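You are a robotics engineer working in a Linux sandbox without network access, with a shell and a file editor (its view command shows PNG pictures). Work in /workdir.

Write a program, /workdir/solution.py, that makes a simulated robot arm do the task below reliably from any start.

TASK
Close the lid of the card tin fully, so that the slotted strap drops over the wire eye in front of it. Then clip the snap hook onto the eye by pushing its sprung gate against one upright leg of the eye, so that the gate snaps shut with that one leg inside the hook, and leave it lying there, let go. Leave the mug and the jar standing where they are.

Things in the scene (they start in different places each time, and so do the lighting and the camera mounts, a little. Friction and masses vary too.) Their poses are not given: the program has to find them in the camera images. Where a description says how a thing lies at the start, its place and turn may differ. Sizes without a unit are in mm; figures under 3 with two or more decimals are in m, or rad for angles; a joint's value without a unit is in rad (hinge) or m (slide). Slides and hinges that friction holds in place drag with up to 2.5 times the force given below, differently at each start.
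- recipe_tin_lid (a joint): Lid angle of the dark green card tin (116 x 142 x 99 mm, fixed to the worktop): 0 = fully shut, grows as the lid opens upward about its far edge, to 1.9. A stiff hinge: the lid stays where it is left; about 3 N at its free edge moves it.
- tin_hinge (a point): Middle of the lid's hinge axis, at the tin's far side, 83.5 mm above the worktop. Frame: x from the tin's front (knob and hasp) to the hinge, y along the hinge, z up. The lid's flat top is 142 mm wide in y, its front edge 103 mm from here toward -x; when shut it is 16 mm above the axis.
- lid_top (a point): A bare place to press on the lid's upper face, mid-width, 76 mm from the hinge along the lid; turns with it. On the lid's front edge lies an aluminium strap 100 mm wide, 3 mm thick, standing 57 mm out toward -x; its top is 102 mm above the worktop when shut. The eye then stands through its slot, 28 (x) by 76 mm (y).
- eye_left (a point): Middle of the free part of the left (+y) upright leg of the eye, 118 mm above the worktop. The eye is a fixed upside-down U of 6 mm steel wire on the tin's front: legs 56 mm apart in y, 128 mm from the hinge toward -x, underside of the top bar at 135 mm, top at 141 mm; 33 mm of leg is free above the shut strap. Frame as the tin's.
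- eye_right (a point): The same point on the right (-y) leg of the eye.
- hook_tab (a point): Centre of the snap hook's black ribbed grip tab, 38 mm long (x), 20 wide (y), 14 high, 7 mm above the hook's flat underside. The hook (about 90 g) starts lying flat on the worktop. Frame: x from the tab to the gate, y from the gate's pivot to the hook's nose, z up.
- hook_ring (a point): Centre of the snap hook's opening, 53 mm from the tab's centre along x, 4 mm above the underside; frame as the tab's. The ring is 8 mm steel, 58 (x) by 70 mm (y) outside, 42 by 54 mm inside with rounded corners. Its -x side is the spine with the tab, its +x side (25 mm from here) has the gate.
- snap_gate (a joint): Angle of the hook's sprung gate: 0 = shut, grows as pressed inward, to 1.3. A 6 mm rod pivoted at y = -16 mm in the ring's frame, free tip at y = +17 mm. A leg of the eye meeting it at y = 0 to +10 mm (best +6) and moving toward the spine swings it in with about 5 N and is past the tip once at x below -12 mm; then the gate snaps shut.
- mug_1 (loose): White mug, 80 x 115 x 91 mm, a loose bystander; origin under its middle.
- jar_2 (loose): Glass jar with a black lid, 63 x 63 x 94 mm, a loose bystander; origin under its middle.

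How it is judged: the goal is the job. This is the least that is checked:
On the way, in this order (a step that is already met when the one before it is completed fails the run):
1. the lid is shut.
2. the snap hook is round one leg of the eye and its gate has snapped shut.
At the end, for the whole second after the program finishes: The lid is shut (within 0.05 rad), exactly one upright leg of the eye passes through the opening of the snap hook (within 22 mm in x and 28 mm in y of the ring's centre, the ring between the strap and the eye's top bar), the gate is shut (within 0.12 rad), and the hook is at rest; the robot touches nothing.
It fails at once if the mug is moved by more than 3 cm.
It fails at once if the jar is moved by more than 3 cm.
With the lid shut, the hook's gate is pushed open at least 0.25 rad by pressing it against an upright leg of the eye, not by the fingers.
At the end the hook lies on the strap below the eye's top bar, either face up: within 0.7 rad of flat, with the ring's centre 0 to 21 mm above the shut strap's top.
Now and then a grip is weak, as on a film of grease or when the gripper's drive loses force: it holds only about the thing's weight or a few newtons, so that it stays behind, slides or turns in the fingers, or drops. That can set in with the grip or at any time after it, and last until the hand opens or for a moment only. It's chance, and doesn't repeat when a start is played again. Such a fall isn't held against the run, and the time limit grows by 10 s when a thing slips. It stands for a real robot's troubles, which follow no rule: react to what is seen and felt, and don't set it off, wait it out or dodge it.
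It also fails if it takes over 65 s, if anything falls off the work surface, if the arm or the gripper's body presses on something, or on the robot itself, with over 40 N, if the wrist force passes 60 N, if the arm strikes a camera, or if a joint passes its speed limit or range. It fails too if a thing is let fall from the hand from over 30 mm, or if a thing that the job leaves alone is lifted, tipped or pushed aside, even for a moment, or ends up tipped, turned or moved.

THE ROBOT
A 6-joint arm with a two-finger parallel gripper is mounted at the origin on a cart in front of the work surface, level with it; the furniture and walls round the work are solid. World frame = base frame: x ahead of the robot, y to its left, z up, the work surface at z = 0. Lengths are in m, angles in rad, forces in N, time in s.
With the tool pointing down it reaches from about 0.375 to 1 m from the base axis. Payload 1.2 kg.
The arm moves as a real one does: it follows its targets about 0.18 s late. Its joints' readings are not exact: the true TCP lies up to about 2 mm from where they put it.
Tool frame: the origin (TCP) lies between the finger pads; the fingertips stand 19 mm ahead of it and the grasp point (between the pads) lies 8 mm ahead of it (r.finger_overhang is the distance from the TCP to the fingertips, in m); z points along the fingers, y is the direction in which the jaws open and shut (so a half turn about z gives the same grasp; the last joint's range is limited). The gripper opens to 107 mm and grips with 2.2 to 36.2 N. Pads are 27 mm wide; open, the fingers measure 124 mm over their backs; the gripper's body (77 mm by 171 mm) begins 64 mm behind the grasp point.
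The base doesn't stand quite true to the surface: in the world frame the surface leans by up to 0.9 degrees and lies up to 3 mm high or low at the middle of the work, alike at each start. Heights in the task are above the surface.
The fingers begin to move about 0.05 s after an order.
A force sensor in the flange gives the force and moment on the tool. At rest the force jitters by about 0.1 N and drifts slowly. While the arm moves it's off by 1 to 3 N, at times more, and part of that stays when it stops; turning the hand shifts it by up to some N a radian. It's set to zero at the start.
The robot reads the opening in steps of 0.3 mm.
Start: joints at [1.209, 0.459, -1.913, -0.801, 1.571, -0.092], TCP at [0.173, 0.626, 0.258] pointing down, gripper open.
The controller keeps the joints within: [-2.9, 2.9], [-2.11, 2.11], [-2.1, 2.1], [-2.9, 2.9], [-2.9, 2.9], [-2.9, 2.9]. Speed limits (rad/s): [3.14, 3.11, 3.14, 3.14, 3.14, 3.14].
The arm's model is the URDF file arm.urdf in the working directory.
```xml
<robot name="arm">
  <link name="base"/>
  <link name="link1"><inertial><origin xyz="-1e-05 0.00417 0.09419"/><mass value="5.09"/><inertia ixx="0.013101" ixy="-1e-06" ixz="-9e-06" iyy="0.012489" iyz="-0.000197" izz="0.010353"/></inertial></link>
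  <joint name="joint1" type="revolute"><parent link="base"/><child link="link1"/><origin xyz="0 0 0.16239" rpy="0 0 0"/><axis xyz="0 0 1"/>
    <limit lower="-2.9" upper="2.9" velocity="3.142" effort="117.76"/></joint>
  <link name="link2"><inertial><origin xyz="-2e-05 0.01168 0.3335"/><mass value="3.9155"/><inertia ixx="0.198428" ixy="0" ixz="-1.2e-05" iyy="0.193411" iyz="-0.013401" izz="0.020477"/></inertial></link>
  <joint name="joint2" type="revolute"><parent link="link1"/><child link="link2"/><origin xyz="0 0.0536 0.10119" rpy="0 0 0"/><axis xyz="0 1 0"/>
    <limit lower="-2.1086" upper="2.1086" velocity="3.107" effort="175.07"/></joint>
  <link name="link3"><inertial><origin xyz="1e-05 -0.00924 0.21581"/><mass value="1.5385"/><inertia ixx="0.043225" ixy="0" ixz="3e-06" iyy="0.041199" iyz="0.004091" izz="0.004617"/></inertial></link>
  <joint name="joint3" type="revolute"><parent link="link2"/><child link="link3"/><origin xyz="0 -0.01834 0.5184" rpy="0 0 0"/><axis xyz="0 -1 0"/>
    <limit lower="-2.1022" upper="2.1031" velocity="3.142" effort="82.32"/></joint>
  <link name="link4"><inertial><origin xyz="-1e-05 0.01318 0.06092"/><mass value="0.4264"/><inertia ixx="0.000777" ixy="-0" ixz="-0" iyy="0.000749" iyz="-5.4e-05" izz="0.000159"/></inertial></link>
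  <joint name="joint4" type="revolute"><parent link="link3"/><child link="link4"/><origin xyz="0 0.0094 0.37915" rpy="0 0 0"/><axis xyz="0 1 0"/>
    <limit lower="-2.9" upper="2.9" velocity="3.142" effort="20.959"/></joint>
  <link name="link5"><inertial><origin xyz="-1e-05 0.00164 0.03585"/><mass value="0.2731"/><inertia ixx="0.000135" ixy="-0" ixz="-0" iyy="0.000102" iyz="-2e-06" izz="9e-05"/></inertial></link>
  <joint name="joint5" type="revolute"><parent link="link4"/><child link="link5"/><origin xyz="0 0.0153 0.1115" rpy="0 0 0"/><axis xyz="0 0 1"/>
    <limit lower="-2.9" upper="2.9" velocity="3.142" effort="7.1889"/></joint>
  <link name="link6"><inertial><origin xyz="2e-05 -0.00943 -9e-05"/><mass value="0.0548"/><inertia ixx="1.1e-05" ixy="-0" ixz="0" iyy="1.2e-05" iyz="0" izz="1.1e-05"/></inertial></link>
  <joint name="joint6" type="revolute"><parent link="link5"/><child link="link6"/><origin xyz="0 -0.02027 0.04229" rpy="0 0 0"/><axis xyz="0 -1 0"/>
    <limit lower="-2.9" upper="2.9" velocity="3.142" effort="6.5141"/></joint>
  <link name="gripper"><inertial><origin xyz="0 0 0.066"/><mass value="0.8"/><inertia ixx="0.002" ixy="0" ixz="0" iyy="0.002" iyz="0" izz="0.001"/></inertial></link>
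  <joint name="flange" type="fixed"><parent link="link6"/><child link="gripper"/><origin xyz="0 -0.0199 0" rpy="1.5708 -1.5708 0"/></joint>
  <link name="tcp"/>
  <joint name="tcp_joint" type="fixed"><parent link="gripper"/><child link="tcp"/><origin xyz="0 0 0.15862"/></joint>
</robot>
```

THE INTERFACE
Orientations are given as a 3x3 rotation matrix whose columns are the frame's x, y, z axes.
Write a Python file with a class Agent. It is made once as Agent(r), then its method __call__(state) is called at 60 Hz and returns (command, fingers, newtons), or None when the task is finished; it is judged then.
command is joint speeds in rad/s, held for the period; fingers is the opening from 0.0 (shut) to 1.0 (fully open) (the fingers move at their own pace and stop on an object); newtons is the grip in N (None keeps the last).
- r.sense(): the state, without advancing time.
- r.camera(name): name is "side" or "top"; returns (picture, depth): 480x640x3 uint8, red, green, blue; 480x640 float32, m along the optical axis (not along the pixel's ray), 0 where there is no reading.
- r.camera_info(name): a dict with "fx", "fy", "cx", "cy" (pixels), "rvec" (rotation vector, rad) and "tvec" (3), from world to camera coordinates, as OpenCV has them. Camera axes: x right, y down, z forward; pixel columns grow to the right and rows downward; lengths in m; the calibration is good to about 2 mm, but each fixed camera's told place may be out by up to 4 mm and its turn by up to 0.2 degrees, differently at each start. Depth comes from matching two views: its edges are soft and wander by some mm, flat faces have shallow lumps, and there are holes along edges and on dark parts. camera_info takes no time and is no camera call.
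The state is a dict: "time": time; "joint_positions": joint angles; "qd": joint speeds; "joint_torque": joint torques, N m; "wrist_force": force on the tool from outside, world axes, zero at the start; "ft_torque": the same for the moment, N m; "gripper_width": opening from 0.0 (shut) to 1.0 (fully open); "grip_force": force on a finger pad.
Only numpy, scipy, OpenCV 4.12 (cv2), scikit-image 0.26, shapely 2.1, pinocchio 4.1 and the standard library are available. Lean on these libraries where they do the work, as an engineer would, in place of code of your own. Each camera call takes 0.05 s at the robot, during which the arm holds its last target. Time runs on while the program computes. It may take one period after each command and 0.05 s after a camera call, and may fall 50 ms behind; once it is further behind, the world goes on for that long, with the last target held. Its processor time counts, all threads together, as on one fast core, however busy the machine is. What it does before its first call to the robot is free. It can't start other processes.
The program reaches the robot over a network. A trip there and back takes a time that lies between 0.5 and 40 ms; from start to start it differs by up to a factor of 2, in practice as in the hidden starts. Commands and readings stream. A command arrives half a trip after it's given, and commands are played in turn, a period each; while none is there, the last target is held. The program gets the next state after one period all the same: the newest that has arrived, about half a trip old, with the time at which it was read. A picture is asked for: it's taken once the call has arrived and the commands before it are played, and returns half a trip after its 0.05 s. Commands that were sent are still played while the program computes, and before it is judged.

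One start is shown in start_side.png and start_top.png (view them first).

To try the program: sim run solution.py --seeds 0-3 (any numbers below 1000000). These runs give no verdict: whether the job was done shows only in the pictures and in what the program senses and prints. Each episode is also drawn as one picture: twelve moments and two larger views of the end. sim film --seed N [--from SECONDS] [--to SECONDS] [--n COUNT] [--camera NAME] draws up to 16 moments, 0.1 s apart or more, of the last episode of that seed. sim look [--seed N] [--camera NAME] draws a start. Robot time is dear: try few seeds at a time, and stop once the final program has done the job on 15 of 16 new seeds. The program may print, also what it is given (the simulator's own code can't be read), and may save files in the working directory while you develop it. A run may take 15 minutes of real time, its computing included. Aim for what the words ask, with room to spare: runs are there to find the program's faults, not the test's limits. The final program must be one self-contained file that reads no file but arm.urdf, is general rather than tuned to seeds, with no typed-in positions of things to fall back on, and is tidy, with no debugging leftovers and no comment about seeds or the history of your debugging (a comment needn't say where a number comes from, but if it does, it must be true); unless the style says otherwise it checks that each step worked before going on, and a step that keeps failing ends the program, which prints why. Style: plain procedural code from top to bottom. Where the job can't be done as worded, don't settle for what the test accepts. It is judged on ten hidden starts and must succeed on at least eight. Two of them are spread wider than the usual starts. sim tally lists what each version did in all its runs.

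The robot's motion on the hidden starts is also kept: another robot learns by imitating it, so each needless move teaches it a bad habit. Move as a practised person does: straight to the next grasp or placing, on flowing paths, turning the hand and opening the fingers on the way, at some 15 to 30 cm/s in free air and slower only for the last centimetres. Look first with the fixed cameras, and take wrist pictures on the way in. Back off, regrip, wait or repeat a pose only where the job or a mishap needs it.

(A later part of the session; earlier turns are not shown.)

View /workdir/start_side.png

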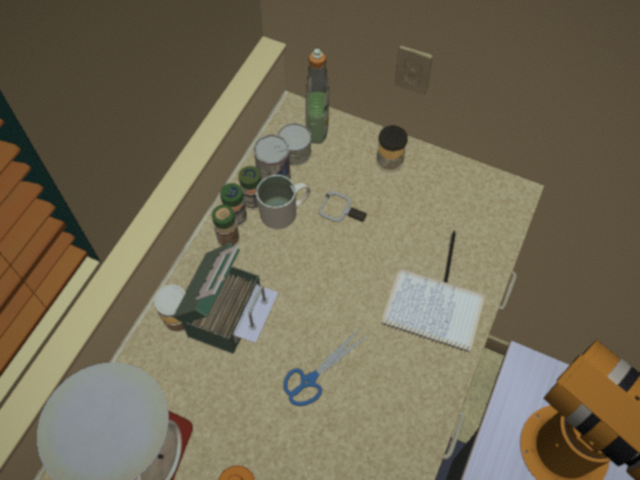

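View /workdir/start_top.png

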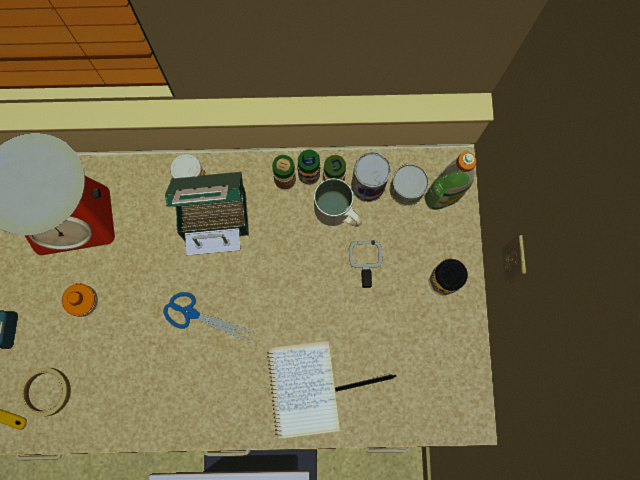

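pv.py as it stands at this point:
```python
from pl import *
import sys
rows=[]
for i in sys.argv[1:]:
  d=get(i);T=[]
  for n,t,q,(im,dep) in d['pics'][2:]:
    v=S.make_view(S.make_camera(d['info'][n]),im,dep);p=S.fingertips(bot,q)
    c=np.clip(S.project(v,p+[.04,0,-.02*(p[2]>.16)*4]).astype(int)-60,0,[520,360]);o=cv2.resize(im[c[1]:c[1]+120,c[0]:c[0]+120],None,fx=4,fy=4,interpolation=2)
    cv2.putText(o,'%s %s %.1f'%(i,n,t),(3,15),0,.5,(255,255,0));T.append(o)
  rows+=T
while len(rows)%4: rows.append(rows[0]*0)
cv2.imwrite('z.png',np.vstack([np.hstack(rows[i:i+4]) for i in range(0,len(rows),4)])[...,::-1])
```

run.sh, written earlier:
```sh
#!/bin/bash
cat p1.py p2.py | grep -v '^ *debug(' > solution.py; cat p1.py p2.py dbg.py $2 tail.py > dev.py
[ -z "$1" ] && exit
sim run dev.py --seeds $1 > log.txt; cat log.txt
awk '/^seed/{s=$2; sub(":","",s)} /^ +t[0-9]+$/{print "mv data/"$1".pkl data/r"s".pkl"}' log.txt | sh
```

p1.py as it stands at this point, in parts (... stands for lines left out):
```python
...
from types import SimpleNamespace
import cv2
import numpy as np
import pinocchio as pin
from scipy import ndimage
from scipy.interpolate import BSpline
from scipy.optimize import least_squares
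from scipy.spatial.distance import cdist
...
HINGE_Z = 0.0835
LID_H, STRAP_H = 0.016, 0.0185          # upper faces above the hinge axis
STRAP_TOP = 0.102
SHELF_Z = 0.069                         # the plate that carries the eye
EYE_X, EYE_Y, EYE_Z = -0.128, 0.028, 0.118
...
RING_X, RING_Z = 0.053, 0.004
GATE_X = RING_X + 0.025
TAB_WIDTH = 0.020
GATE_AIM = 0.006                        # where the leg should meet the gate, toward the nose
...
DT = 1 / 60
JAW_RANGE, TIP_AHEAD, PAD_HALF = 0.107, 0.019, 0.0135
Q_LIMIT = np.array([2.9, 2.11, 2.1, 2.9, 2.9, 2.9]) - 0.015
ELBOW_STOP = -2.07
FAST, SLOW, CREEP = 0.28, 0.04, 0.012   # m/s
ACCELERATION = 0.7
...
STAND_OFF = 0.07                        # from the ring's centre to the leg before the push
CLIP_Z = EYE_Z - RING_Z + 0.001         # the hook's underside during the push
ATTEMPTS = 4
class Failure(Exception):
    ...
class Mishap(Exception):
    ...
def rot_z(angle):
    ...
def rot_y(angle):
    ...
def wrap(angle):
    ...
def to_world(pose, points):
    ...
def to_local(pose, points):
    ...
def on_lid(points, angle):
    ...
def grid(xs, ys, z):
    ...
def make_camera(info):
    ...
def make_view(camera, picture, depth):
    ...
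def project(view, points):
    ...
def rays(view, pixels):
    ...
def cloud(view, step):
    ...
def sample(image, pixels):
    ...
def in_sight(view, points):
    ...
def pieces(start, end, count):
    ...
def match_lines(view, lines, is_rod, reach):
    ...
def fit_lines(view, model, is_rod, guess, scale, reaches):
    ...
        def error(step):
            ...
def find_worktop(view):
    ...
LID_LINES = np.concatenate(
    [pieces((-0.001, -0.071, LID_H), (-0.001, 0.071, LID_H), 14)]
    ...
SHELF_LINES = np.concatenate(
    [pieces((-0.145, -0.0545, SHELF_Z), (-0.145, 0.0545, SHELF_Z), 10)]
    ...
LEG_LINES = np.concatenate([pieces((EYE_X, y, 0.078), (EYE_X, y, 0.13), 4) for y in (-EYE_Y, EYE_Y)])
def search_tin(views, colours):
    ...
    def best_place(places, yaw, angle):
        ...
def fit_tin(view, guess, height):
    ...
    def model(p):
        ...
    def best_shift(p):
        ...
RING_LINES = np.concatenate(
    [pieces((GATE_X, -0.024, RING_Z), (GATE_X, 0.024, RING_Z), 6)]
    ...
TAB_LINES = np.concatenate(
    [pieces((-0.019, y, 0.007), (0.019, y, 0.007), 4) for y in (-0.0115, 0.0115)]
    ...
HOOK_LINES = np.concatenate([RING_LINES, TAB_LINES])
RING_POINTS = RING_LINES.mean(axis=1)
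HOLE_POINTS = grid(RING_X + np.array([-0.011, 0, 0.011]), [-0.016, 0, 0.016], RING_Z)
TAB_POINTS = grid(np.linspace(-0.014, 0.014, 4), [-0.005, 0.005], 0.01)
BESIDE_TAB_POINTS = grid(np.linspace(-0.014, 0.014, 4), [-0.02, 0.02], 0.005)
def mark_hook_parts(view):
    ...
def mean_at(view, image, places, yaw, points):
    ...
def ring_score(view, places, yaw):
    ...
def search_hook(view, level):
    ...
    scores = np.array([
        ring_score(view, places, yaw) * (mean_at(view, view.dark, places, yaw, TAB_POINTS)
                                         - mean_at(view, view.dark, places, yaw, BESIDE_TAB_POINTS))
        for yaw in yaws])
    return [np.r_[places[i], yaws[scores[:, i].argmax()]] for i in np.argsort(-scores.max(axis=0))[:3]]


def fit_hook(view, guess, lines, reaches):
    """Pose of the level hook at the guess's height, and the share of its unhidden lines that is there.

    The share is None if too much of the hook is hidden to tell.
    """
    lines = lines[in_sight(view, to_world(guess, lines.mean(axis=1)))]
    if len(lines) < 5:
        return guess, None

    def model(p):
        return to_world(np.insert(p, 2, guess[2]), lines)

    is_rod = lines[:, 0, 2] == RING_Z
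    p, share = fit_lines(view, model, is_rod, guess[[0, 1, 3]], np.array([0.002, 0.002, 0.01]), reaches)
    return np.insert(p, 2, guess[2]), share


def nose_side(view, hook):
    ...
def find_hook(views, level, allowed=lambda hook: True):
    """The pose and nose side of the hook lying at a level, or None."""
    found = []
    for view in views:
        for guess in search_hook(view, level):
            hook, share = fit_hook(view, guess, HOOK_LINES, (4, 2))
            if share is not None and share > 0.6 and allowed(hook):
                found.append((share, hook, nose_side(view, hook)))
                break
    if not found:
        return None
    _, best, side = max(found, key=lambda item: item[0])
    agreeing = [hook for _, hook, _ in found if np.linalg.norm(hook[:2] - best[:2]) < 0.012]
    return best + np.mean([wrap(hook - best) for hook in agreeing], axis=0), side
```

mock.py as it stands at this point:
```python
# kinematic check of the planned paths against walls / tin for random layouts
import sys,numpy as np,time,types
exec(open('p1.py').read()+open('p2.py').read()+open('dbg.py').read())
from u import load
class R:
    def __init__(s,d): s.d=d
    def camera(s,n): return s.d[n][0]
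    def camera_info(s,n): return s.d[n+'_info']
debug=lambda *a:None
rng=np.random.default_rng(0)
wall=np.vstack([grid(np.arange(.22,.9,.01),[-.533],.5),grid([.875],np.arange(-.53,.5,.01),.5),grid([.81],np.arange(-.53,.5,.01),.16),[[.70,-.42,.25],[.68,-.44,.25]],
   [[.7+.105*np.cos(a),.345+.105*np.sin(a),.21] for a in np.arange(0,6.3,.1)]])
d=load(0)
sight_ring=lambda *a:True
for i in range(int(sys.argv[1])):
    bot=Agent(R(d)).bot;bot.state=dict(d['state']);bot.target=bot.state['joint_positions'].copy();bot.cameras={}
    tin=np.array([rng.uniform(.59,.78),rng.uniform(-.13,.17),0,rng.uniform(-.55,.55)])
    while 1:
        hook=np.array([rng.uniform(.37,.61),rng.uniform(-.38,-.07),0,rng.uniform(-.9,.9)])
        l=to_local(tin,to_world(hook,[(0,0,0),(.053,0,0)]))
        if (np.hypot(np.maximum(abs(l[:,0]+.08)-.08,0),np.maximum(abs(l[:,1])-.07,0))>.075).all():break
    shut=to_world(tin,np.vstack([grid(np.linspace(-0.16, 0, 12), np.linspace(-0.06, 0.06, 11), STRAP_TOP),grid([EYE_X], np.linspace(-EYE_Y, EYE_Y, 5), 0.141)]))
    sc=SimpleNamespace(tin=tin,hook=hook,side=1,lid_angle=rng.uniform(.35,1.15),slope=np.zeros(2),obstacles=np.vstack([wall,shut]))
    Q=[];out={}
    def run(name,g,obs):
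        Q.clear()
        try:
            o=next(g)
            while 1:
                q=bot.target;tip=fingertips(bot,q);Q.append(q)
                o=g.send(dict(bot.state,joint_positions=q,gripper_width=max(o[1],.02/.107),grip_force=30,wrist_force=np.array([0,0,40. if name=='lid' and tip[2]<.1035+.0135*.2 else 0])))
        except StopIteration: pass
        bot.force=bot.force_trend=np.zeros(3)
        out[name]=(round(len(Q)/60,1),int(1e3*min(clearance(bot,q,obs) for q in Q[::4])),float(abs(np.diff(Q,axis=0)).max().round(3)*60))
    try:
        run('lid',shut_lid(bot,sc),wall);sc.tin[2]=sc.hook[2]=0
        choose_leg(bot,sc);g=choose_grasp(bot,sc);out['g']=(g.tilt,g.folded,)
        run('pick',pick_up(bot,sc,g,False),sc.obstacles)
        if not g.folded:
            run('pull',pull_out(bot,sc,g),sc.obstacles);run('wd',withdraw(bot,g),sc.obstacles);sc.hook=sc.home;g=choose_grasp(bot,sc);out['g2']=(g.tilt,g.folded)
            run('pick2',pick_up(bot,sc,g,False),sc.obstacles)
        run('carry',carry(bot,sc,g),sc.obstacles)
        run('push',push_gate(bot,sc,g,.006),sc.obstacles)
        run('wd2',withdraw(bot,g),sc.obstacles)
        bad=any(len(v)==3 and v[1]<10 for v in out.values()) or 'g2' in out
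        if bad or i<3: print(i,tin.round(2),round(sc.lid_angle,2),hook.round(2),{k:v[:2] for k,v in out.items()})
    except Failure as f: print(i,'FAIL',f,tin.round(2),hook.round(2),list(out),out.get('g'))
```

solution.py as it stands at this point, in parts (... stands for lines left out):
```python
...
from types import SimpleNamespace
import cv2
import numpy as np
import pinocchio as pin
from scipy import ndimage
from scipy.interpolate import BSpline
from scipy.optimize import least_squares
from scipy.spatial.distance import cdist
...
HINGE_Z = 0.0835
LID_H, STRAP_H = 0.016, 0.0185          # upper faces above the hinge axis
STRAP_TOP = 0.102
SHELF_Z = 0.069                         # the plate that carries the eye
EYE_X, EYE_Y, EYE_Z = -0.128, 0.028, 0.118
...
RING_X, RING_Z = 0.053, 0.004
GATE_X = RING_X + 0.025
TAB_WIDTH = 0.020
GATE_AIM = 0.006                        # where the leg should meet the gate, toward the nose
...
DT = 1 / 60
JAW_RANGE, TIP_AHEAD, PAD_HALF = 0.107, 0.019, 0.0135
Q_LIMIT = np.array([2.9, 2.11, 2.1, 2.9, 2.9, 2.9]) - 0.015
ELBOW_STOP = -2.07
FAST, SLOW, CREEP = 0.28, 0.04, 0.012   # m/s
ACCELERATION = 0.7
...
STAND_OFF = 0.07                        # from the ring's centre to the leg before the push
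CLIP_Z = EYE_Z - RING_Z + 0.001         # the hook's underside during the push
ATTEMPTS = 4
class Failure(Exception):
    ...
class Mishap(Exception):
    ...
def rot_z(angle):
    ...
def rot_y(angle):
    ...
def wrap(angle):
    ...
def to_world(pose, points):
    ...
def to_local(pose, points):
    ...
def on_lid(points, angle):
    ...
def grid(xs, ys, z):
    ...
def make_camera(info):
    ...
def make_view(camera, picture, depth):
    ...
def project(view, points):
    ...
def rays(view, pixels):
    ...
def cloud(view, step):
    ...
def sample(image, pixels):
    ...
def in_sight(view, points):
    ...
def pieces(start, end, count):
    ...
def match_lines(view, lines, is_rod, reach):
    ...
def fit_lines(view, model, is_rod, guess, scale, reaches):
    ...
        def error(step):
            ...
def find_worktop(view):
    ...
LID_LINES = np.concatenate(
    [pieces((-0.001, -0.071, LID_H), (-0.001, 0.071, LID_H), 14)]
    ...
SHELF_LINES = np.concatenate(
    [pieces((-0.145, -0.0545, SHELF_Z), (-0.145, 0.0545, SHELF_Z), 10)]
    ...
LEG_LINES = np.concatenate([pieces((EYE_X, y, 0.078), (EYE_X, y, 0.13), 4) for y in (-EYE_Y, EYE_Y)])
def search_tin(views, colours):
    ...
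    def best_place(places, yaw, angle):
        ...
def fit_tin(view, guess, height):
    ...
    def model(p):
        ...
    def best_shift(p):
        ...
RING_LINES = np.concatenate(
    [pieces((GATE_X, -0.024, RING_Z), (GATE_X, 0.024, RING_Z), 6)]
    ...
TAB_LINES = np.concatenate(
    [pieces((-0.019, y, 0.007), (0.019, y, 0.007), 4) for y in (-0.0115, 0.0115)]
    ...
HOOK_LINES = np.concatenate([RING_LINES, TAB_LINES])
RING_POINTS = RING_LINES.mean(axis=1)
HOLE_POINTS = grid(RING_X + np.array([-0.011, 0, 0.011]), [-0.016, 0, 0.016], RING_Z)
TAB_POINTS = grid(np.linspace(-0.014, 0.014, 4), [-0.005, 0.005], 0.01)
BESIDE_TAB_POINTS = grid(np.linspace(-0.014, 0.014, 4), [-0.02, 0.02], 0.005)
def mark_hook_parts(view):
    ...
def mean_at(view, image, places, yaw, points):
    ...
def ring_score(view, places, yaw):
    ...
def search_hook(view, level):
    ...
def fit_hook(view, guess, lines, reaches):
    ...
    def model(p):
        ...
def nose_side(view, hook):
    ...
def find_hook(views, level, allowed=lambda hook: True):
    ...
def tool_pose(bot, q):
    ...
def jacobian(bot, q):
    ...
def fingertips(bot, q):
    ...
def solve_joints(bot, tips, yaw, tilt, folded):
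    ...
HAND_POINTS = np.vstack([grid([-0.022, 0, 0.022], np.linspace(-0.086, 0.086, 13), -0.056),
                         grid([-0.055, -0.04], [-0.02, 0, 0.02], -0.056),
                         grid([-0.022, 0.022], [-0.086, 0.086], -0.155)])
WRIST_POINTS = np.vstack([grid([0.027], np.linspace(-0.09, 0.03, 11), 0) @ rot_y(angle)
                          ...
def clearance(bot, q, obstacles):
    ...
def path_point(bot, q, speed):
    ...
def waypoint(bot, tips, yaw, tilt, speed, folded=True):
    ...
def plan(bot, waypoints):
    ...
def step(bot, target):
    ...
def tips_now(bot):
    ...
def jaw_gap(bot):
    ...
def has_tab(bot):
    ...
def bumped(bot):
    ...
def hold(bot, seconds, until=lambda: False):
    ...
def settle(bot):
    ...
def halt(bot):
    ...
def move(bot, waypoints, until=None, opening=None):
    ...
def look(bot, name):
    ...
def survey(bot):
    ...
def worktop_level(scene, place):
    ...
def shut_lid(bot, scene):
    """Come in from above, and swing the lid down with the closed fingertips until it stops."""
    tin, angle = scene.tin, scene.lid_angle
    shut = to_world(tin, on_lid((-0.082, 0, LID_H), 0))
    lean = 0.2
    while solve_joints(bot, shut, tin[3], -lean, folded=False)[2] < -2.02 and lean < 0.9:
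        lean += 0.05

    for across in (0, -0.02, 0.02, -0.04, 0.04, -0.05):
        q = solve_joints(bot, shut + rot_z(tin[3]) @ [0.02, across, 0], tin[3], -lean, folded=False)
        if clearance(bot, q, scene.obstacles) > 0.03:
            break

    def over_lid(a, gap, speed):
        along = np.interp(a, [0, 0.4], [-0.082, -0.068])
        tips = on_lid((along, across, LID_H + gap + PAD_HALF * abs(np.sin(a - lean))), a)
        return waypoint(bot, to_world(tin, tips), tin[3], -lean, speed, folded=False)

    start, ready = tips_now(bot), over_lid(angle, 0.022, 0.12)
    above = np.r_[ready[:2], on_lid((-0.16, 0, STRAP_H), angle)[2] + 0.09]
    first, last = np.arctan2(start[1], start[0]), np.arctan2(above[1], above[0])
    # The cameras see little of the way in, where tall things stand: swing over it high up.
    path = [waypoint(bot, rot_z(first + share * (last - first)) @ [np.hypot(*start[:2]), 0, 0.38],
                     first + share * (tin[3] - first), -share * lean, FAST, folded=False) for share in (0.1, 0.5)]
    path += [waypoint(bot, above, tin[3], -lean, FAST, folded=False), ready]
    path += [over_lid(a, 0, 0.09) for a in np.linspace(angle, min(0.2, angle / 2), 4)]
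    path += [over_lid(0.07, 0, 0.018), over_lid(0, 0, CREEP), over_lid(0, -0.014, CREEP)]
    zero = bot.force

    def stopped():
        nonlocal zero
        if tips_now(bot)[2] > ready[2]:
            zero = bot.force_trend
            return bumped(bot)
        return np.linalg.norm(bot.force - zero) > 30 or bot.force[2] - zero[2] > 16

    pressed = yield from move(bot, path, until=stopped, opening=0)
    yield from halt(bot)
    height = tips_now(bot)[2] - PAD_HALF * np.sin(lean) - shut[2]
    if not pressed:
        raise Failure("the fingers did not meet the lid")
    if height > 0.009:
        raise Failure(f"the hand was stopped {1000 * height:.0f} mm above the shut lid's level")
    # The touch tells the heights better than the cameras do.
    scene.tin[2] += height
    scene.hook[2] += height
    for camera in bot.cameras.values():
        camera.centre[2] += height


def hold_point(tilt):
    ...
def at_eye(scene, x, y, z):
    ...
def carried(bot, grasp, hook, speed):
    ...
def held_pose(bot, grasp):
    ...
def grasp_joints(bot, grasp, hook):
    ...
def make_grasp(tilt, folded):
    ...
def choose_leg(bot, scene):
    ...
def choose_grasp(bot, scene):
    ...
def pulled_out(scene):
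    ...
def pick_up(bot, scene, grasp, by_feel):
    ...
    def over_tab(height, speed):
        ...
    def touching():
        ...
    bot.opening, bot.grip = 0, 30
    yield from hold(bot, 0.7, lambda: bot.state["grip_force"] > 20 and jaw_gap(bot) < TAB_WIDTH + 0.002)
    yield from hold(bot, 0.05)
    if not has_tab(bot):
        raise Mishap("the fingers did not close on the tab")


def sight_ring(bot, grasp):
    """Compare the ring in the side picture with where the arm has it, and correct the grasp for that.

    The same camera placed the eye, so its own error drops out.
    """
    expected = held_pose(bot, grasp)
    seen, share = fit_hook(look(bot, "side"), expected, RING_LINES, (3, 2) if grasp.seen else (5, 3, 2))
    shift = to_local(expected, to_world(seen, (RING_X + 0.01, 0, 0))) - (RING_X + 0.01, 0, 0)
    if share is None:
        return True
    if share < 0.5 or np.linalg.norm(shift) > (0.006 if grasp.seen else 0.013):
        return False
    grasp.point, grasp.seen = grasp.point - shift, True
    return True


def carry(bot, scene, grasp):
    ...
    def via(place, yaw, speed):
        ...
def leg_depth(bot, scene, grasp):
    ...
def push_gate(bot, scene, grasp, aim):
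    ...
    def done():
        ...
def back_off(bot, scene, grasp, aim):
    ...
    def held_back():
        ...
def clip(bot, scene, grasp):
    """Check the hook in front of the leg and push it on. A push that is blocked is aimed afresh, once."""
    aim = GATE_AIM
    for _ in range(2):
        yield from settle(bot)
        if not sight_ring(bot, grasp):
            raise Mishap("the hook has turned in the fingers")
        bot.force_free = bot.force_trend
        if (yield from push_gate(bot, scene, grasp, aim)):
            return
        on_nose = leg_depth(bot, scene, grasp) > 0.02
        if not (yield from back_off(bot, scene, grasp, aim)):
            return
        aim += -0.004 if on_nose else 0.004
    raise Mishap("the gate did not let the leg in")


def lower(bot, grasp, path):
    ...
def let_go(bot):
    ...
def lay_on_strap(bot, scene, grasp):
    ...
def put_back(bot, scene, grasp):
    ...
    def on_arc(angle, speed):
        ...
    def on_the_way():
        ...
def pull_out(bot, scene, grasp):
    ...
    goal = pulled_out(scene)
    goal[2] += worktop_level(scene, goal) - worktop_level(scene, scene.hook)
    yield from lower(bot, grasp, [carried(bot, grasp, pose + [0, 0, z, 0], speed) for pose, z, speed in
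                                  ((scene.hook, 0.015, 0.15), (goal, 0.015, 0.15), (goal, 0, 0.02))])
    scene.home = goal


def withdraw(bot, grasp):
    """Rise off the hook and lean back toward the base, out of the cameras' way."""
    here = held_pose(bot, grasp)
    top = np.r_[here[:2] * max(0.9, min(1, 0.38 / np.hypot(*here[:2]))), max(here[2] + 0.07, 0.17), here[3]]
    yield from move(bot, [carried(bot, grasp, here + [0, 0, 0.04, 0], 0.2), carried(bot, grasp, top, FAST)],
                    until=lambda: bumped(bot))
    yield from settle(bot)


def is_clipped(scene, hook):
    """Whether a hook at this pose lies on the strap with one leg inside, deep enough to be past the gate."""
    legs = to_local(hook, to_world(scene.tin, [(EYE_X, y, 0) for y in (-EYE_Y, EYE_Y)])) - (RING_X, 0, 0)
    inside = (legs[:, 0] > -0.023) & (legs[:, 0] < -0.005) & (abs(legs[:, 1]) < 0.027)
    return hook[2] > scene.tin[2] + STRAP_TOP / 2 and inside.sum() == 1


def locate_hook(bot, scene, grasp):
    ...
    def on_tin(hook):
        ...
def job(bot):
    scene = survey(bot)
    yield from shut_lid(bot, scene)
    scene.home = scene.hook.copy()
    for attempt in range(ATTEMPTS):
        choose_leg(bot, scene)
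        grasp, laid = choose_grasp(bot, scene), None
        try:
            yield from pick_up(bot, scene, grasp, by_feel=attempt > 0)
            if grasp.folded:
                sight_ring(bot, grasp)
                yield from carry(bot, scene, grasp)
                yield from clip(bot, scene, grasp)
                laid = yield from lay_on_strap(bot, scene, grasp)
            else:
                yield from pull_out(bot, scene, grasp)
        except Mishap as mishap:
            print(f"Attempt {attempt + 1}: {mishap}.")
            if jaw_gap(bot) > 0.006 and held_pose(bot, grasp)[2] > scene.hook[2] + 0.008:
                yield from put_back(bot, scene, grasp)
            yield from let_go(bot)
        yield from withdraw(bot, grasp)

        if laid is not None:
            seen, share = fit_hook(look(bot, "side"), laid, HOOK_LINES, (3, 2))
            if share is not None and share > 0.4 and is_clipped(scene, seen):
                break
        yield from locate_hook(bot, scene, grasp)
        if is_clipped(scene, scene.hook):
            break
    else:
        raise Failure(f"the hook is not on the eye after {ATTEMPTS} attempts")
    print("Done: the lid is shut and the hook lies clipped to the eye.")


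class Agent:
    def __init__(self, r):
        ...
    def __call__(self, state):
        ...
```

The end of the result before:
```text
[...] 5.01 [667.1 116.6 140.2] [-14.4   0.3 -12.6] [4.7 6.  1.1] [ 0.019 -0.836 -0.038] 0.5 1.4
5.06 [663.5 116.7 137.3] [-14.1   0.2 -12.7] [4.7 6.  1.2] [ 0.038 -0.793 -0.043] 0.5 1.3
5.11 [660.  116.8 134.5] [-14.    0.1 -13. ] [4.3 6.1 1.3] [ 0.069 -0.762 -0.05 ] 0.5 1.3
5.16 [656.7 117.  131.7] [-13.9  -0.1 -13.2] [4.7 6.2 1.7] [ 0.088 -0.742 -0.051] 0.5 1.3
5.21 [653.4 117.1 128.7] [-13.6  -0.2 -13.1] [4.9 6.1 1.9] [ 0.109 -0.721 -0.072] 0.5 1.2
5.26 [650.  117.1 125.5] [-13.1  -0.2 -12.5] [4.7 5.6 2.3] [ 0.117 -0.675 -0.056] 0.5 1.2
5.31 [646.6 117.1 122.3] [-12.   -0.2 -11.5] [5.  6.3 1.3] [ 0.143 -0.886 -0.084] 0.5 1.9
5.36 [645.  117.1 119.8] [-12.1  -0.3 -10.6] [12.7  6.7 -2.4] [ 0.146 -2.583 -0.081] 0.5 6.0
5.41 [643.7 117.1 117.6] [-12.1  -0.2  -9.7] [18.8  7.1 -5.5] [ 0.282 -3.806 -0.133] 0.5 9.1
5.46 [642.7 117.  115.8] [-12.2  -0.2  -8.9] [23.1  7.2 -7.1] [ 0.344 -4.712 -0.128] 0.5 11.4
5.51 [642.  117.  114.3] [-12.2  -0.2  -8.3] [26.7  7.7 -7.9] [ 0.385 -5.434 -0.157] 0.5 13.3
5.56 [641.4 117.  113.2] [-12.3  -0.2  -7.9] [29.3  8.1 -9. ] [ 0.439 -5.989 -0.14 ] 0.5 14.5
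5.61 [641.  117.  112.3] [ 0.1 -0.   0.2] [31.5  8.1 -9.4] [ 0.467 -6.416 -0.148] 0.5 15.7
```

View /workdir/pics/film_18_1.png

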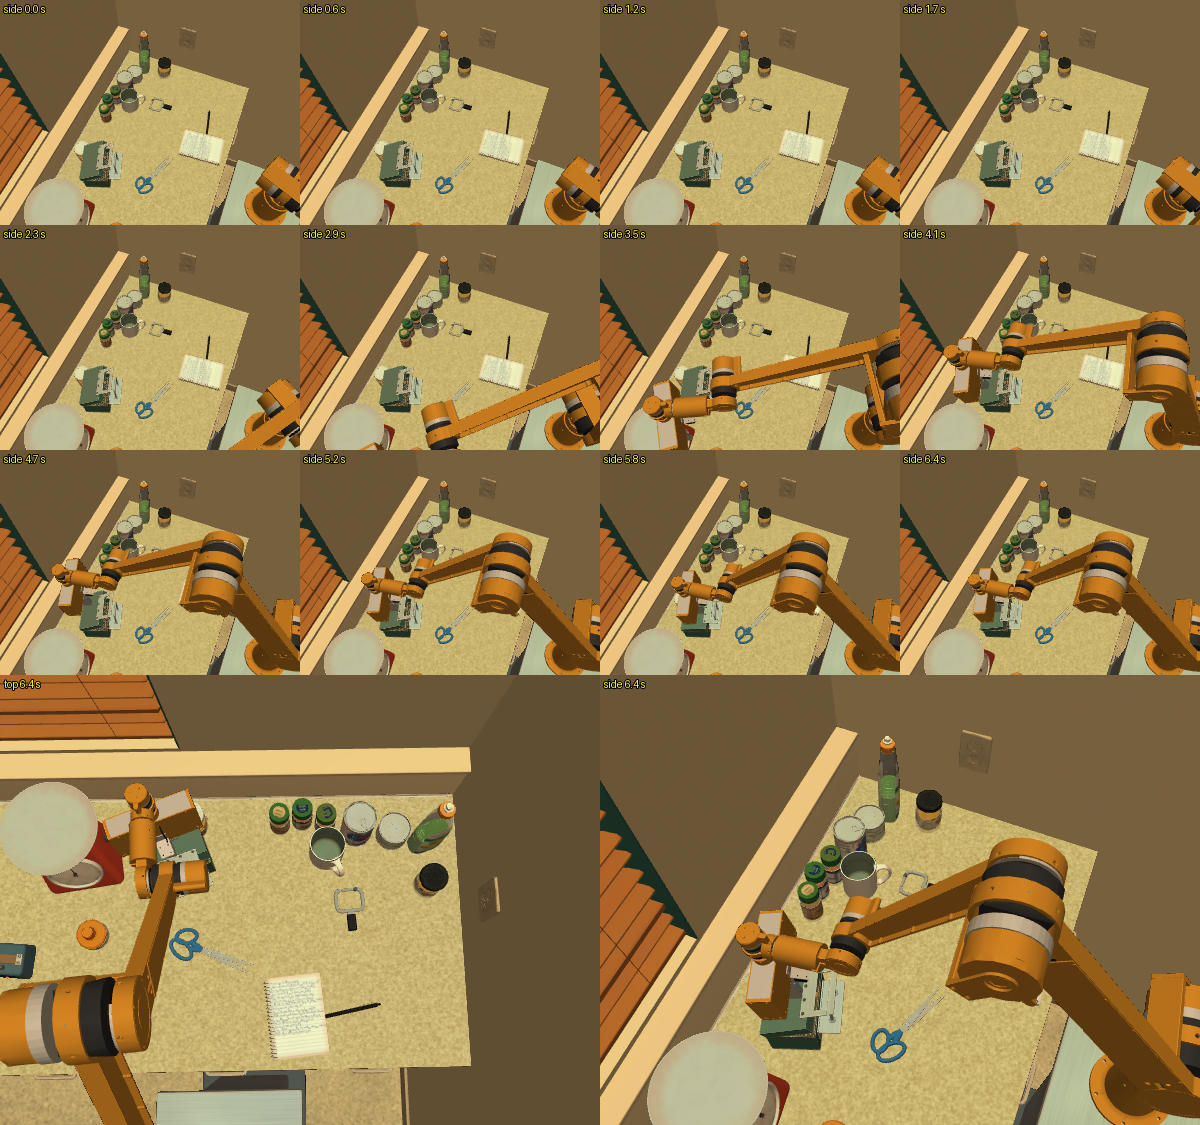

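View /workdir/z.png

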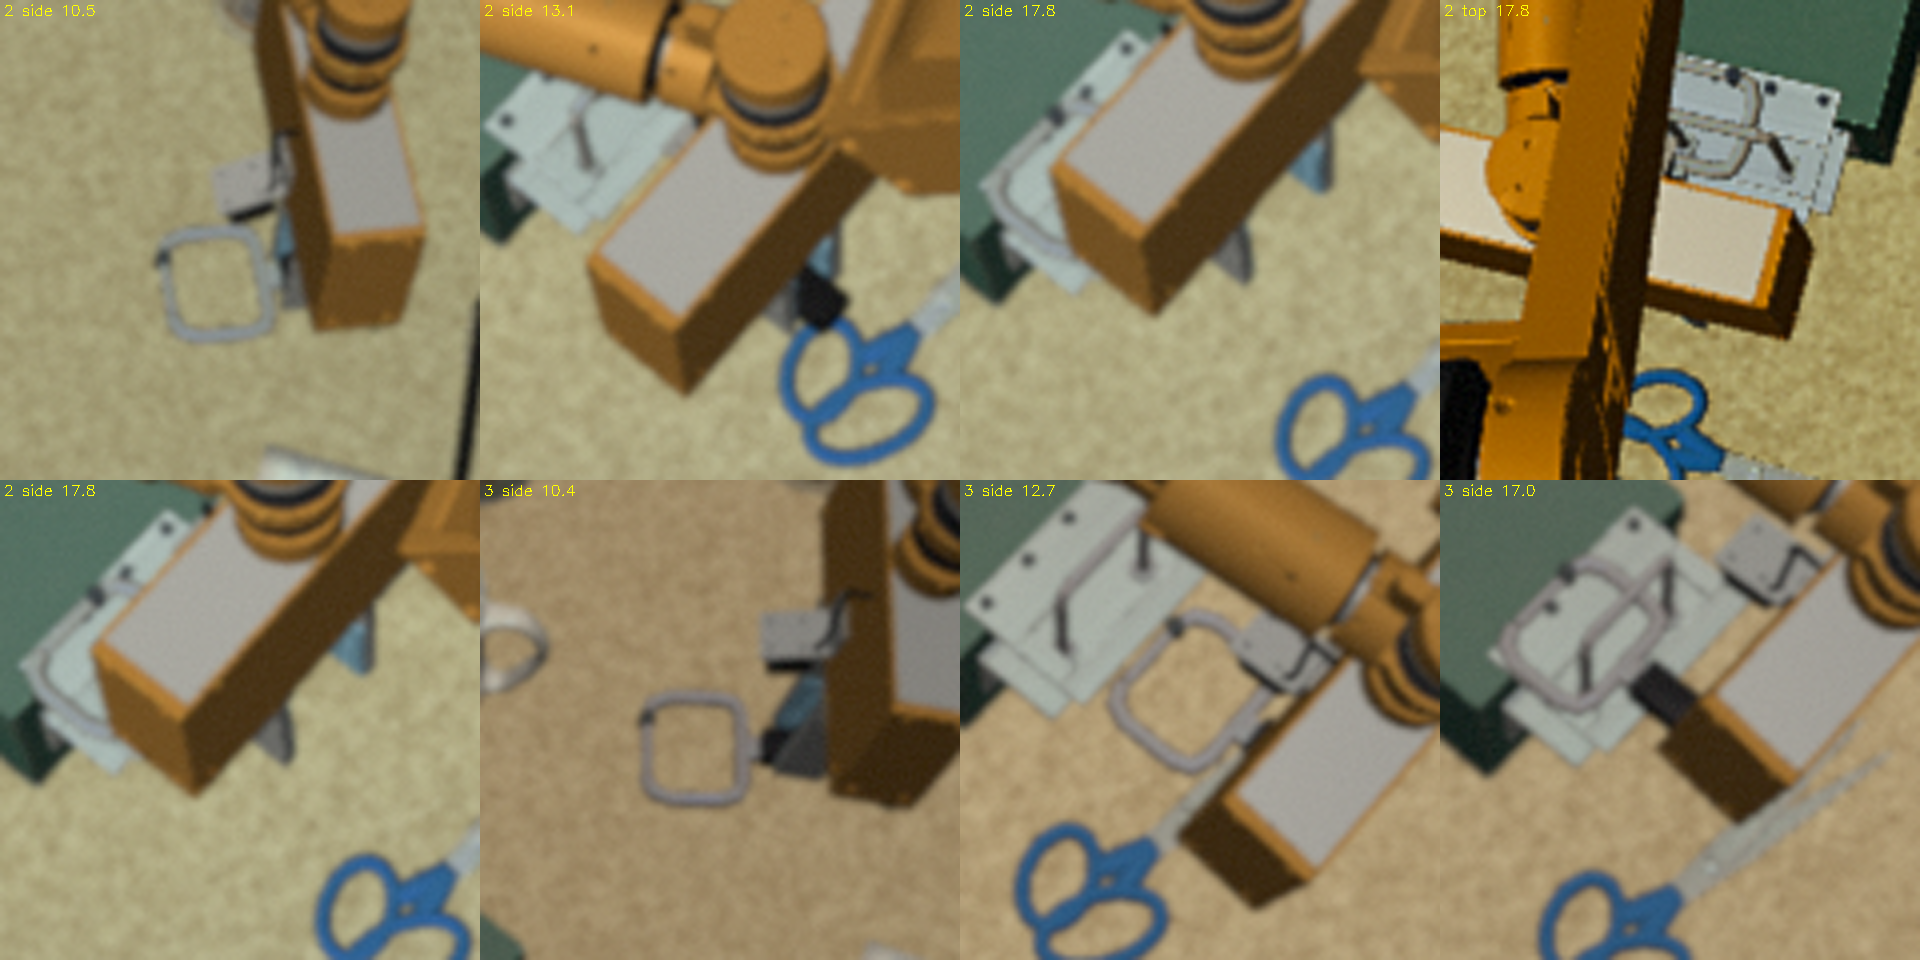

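```bash
cd /workdir; python3 - <<'E'
s=open('p2.py').read()
def rep(a,b):
    global s
    assert a in s,a
    s=s.replace(a,b)
rep('''on_lid((-0.082, 0, LID_H), 0))
    lean = 0.2
''','''on_lid((-0.07, 0, LID_H), 0))
    lean = max(0.04, angle - 0.95)      # the hand's body stays behind the strap of a steep lid
''')
rep('''        along = np.interp(a, [0, 0.4], [-0.082, -0.068])
''','''        # The tips' front corner keeps short of the strap's rear edge until it has lifted above it.
        along = np.interp(lean - a, [0.18, 0.35], [-0.062, -0.074])
''')
a=s.index('    zero = bot.force\n\n    def stopped');b=s.index("    debug('lid'")
s=s[:a]+'''    zero, drag = bot.force, 0

    def height():
        return tips_now(bot)[2] - PAD_HALF * np.sin(lean) - shut[2]

    def stopped():
        nonlocal zero, drag
        if tips_now(bot)[2] > ready[2]:
            zero = bot.force_trend
            return bumped(bot)
        if height() > 0.009:
            drag = bot.force_trend[2] - zero[2]
        return bot.force[2] - zero[2] > 10 + 1.6 * max(drag, 2) or np.linalg.norm(bot.force - zero) > 30

    pressed = yield from move(bot, path, until=stopped, opening=0)
    yield from halt(bot)
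    rise = height()
'''+s[b:]
rep("debug('lid', pressed, lean, height, bot","debug('lid', pressed, lean, across, drag, rise, bot")
rep("if height > 0.009:\n        raise Failure(f\"the hand was stopped {1000 * height:.0f}","if rise > 0.007:\n        raise Failure(f\"the hand was stopped {1000 * rise:.0f}")
rep("[2] += height\n","[2] += rise\n")
rep('''    seen, share = fit_hook(look(bot, "side"), expected, RING_LINES, (3, 2) if grasp.seen else (5, 3, 2))
''','''    seen, share = sight_hook(bot, expected, RING_LINES, (3, 2) if grasp.seen else (5, 3, 2))
''')
rep('''def sight_ring(bot, grasp):
    """Compare the ring in the side picture with where the arm has it, and correct the grasp for that.

    The same camera placed the eye, so its own error drops out.
''','''def sight_hook(bot, expected, lines, reaches):
    """Fit the hook near its expected pose, in the top picture if the arm hides it from the side."""
    for name in ("side", "top"):
        seen, share = fit_hook(look(bot, name), expected, lines, reaches, least=0.35)
        if share is not None:
            break
    return seen, share


def sight_ring(bot, grasp):
    """Compare the ring in a picture with where the arm has it, and correct the grasp for that.

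    The same camera placed the eye, so its own error drops out. Returns False if the hook has slipped.
''')
rep('''fit_hook(look(bot, "side"), laid, HOOK_LINES, (3, 2))''','''sight_hook(bot, laid, HOOK_LINES, (3, 2))''')
a=s.index('def withdraw');b=s.index('def is_clipped')
s=s[:a]+'''def withdraw(bot, grasp, tilt):
    """Rise off the hook and draw back toward the base, out of the cameras' way."""
    here = held_pose(bot, grasp)
    reach = np.hypot(*here[:2])
    back = np.r_[here[:2] * np.clip(0.38 / reach, 0.88, 1), max(here[2] + 0.07, 0.17)]
    yield from move(bot, [carried(bot, grasp, here + [0, 0, 0.04, 0], 0.2),
                          waypoint(bot, back, here[3], tilt, FAST, grasp.folded)])
    yield from settle(bot)


'''+s[b:]
rep("withdraw(bot, grasp)\n","withdraw(bot, grasp, grasp.tilt if laid is None else max(grasp.tilt, 0.26))\n")
rep('''        on_nose = leg_depth(bot, scene, grasp) > 0.02
        if not (yield from back_off(bot, scene, grasp, aim)):
            return
        aim += -0.004 if on_nose else 0.004
''','''        depth = leg_depth(bot, scene, grasp)
        if not (yield from back_off(bot, scene, grasp, aim)):
            return
        if not -0.015 < depth < 0.038:      # stopped by neither the nose nor the wide-open gate
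            break
        aim += -0.004 if depth > 0.02 else 0.004
''')
open('p2.py','w').write(s)
s=open('p1.py').read()
rep("def fit_hook(view, guess, lines, reaches):","def fit_hook(view, guess, lines, reaches, least):")
rep("The share is None if too much of the hook is hidden to tell.","The share is None if less than the part `least` of the lines is in sight.")
rep('''    lines = lines[in_sight(view, to_world(guess, lines.mean(axis=1)))]
    if len(lines) < 5:
        return guess, None
''','''    visible = in_sight(view, to_world(guess, lines.mean(axis=1)))
    if visible.mean() < least:
        return guess, None
    lines = lines[visible]
''')
rep("HOOK_LINES, (4, 2))","HOOK_LINES, (4, 2), least=0.7)")
open('p1.py','w').write(s)
s=open('mock.py').read().replace("withdraw(bot,g)","withdraw(bot,g,g.tilt)").replace("tip[2]<.1035+.0135*.2","tip[2]<.1005");open('mock.py','w').write(s)
E
./run.sh 1,2,4,5 || true;  python3 pv.py 1 2 4 5
```

View /workdir/z.png

```text
seed 1: ran (18.07 s, 0.7 s of it while the program computed)
  peaks (forces smoothed over 0.04 s; joint_speed as a share of its limit): {'wrist_N': 24.91, 'joint_speed': 0.64}
  printed:
    survey [0.7167 0.1339 0.     0.3631] 0.5878 (np.float64(0.9622641509433962), np.float64(0.9245283018867925)) [ 0.5166 -0.2802  0.0041  0.0988] 1 [-0.0058 -0.007 ]
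    lid True 0.04 0 4.6504 -0.0022 5.8917
    grasp 0.26 True 1
    sight 0.95 [0.0002 0.0027 0.    ] -0.0184 10.1417
    sight 1.0 [0.0009 0.0022 0.    ] 0.0032 12.5083
    push True 2.6671 -0.0127 14.85
    laid 0.0036 15.6167
    final 0.625 [ 0.0004 -0.0037  0.    ] 0.0393 16.7
    Done: the lid is shut and the hook lies clipped to the eye.
    t1480313
seed 2: ran (18.86 s, 0.47 s of it while the program computed)
  peaks (forces smoothed over 0.04 s; joint_speed as a share of its limit): {'wrist_N': 31.23, 'joint_speed': 0.64}
  printed:
    survey [ 0.7419  0.019   0.     -0.2611] 0.5176 (np.float64(0.9150943396226415), np.float64(0.9150943396226415)) [ 0.4235 -0.3101  0.0015  0.5338] 1 [-0.0002 -0.0044]
    lid True 0.04 0 6.8414 -0.0018 5.9083
    grasp 0 True 1
    sight 0.8 [0.0015 0.0013 0.    ] -0.0007 10.1583
    sight 0.5385 [0.0037 0.0009 0.    ] 0.0174 12.7417
    push True 3.3309 -0.0126 15.0917
    laid -0.002 16.325
    final 0.5333 [-0.0016  0.0004  0.    ] -0.0184 17.4417
    Done: the lid is shut and the hook lies clipped to the eye.
    t1366177
seed 4: ran (7.42 s, 0.39 s of it while the program computed)
  peaks (forces smoothed over 0.04 s; joint_speed as a share of its limit): {'wrist_N': 19.69, 'joint_speed': 0.16}
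  printed:
    survey [0.7084 0.1172 0.     0.0046] 0.9175 (np.float64(0.8867924528301887), np.float64(0.8679245283018868)) [ 0.4134 -0.2791  0.004   0.5075] 1 [-0.0052 -0.0061]
    lid True 0.04 0 1.8945 -0.0022 6.0
    grasp 0.26 True 1
    touch 0.0926
    Stopped: the hand bumped into something at [0.646 0.117 0.098].
    t1162879
seed 5: ran (18.35 s, 0.46 s of it while the program computed)
  peaks (forces smoothed over 0.04 s; joint_speed as a share of its limit): {'wrist_N': 27.43, 'joint_speed': 0.64}
  printed:
    survey [ 0.7067  0.1265  0.     -0.171 ] 0.6629 (np.float64(0.9150943396226415), np.float64(0.9150943396226415)) [ 0.4692 -0.2001  0.0032  0.4879] 1 [-0.0041 -0.0067]
    lid True 0.04 -0.02 5.2955 -0.0022 5.8
    grasp 0.26 True 1
    sight 1.0 [0.0005 0.0024 0.    ] -0.0216 10.025
    sight 0.875 [-0.0012 -0.0042  0.    ] -0.0222 12.4833
    push True 3.1676 -0.0128 14.8583
    laid 0.0002 15.8917
    final 0.6875 [0.0001 0.0005 0.    ] 0.0266 16.9917
    Done: the lid is shut and the hook lies clipped to the eye.
    t1328582
seed 1 drawn, picture: /workdir/pics/film_22_1.png
seed 2 drawn, picture: /workdir/pics/film_22_2.png
seed 4 drawn, picture: /workdir/pics/film_22_4.png
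seed 5 drawn, picture: /workdir/pics/film_22_5.png
4 run
```

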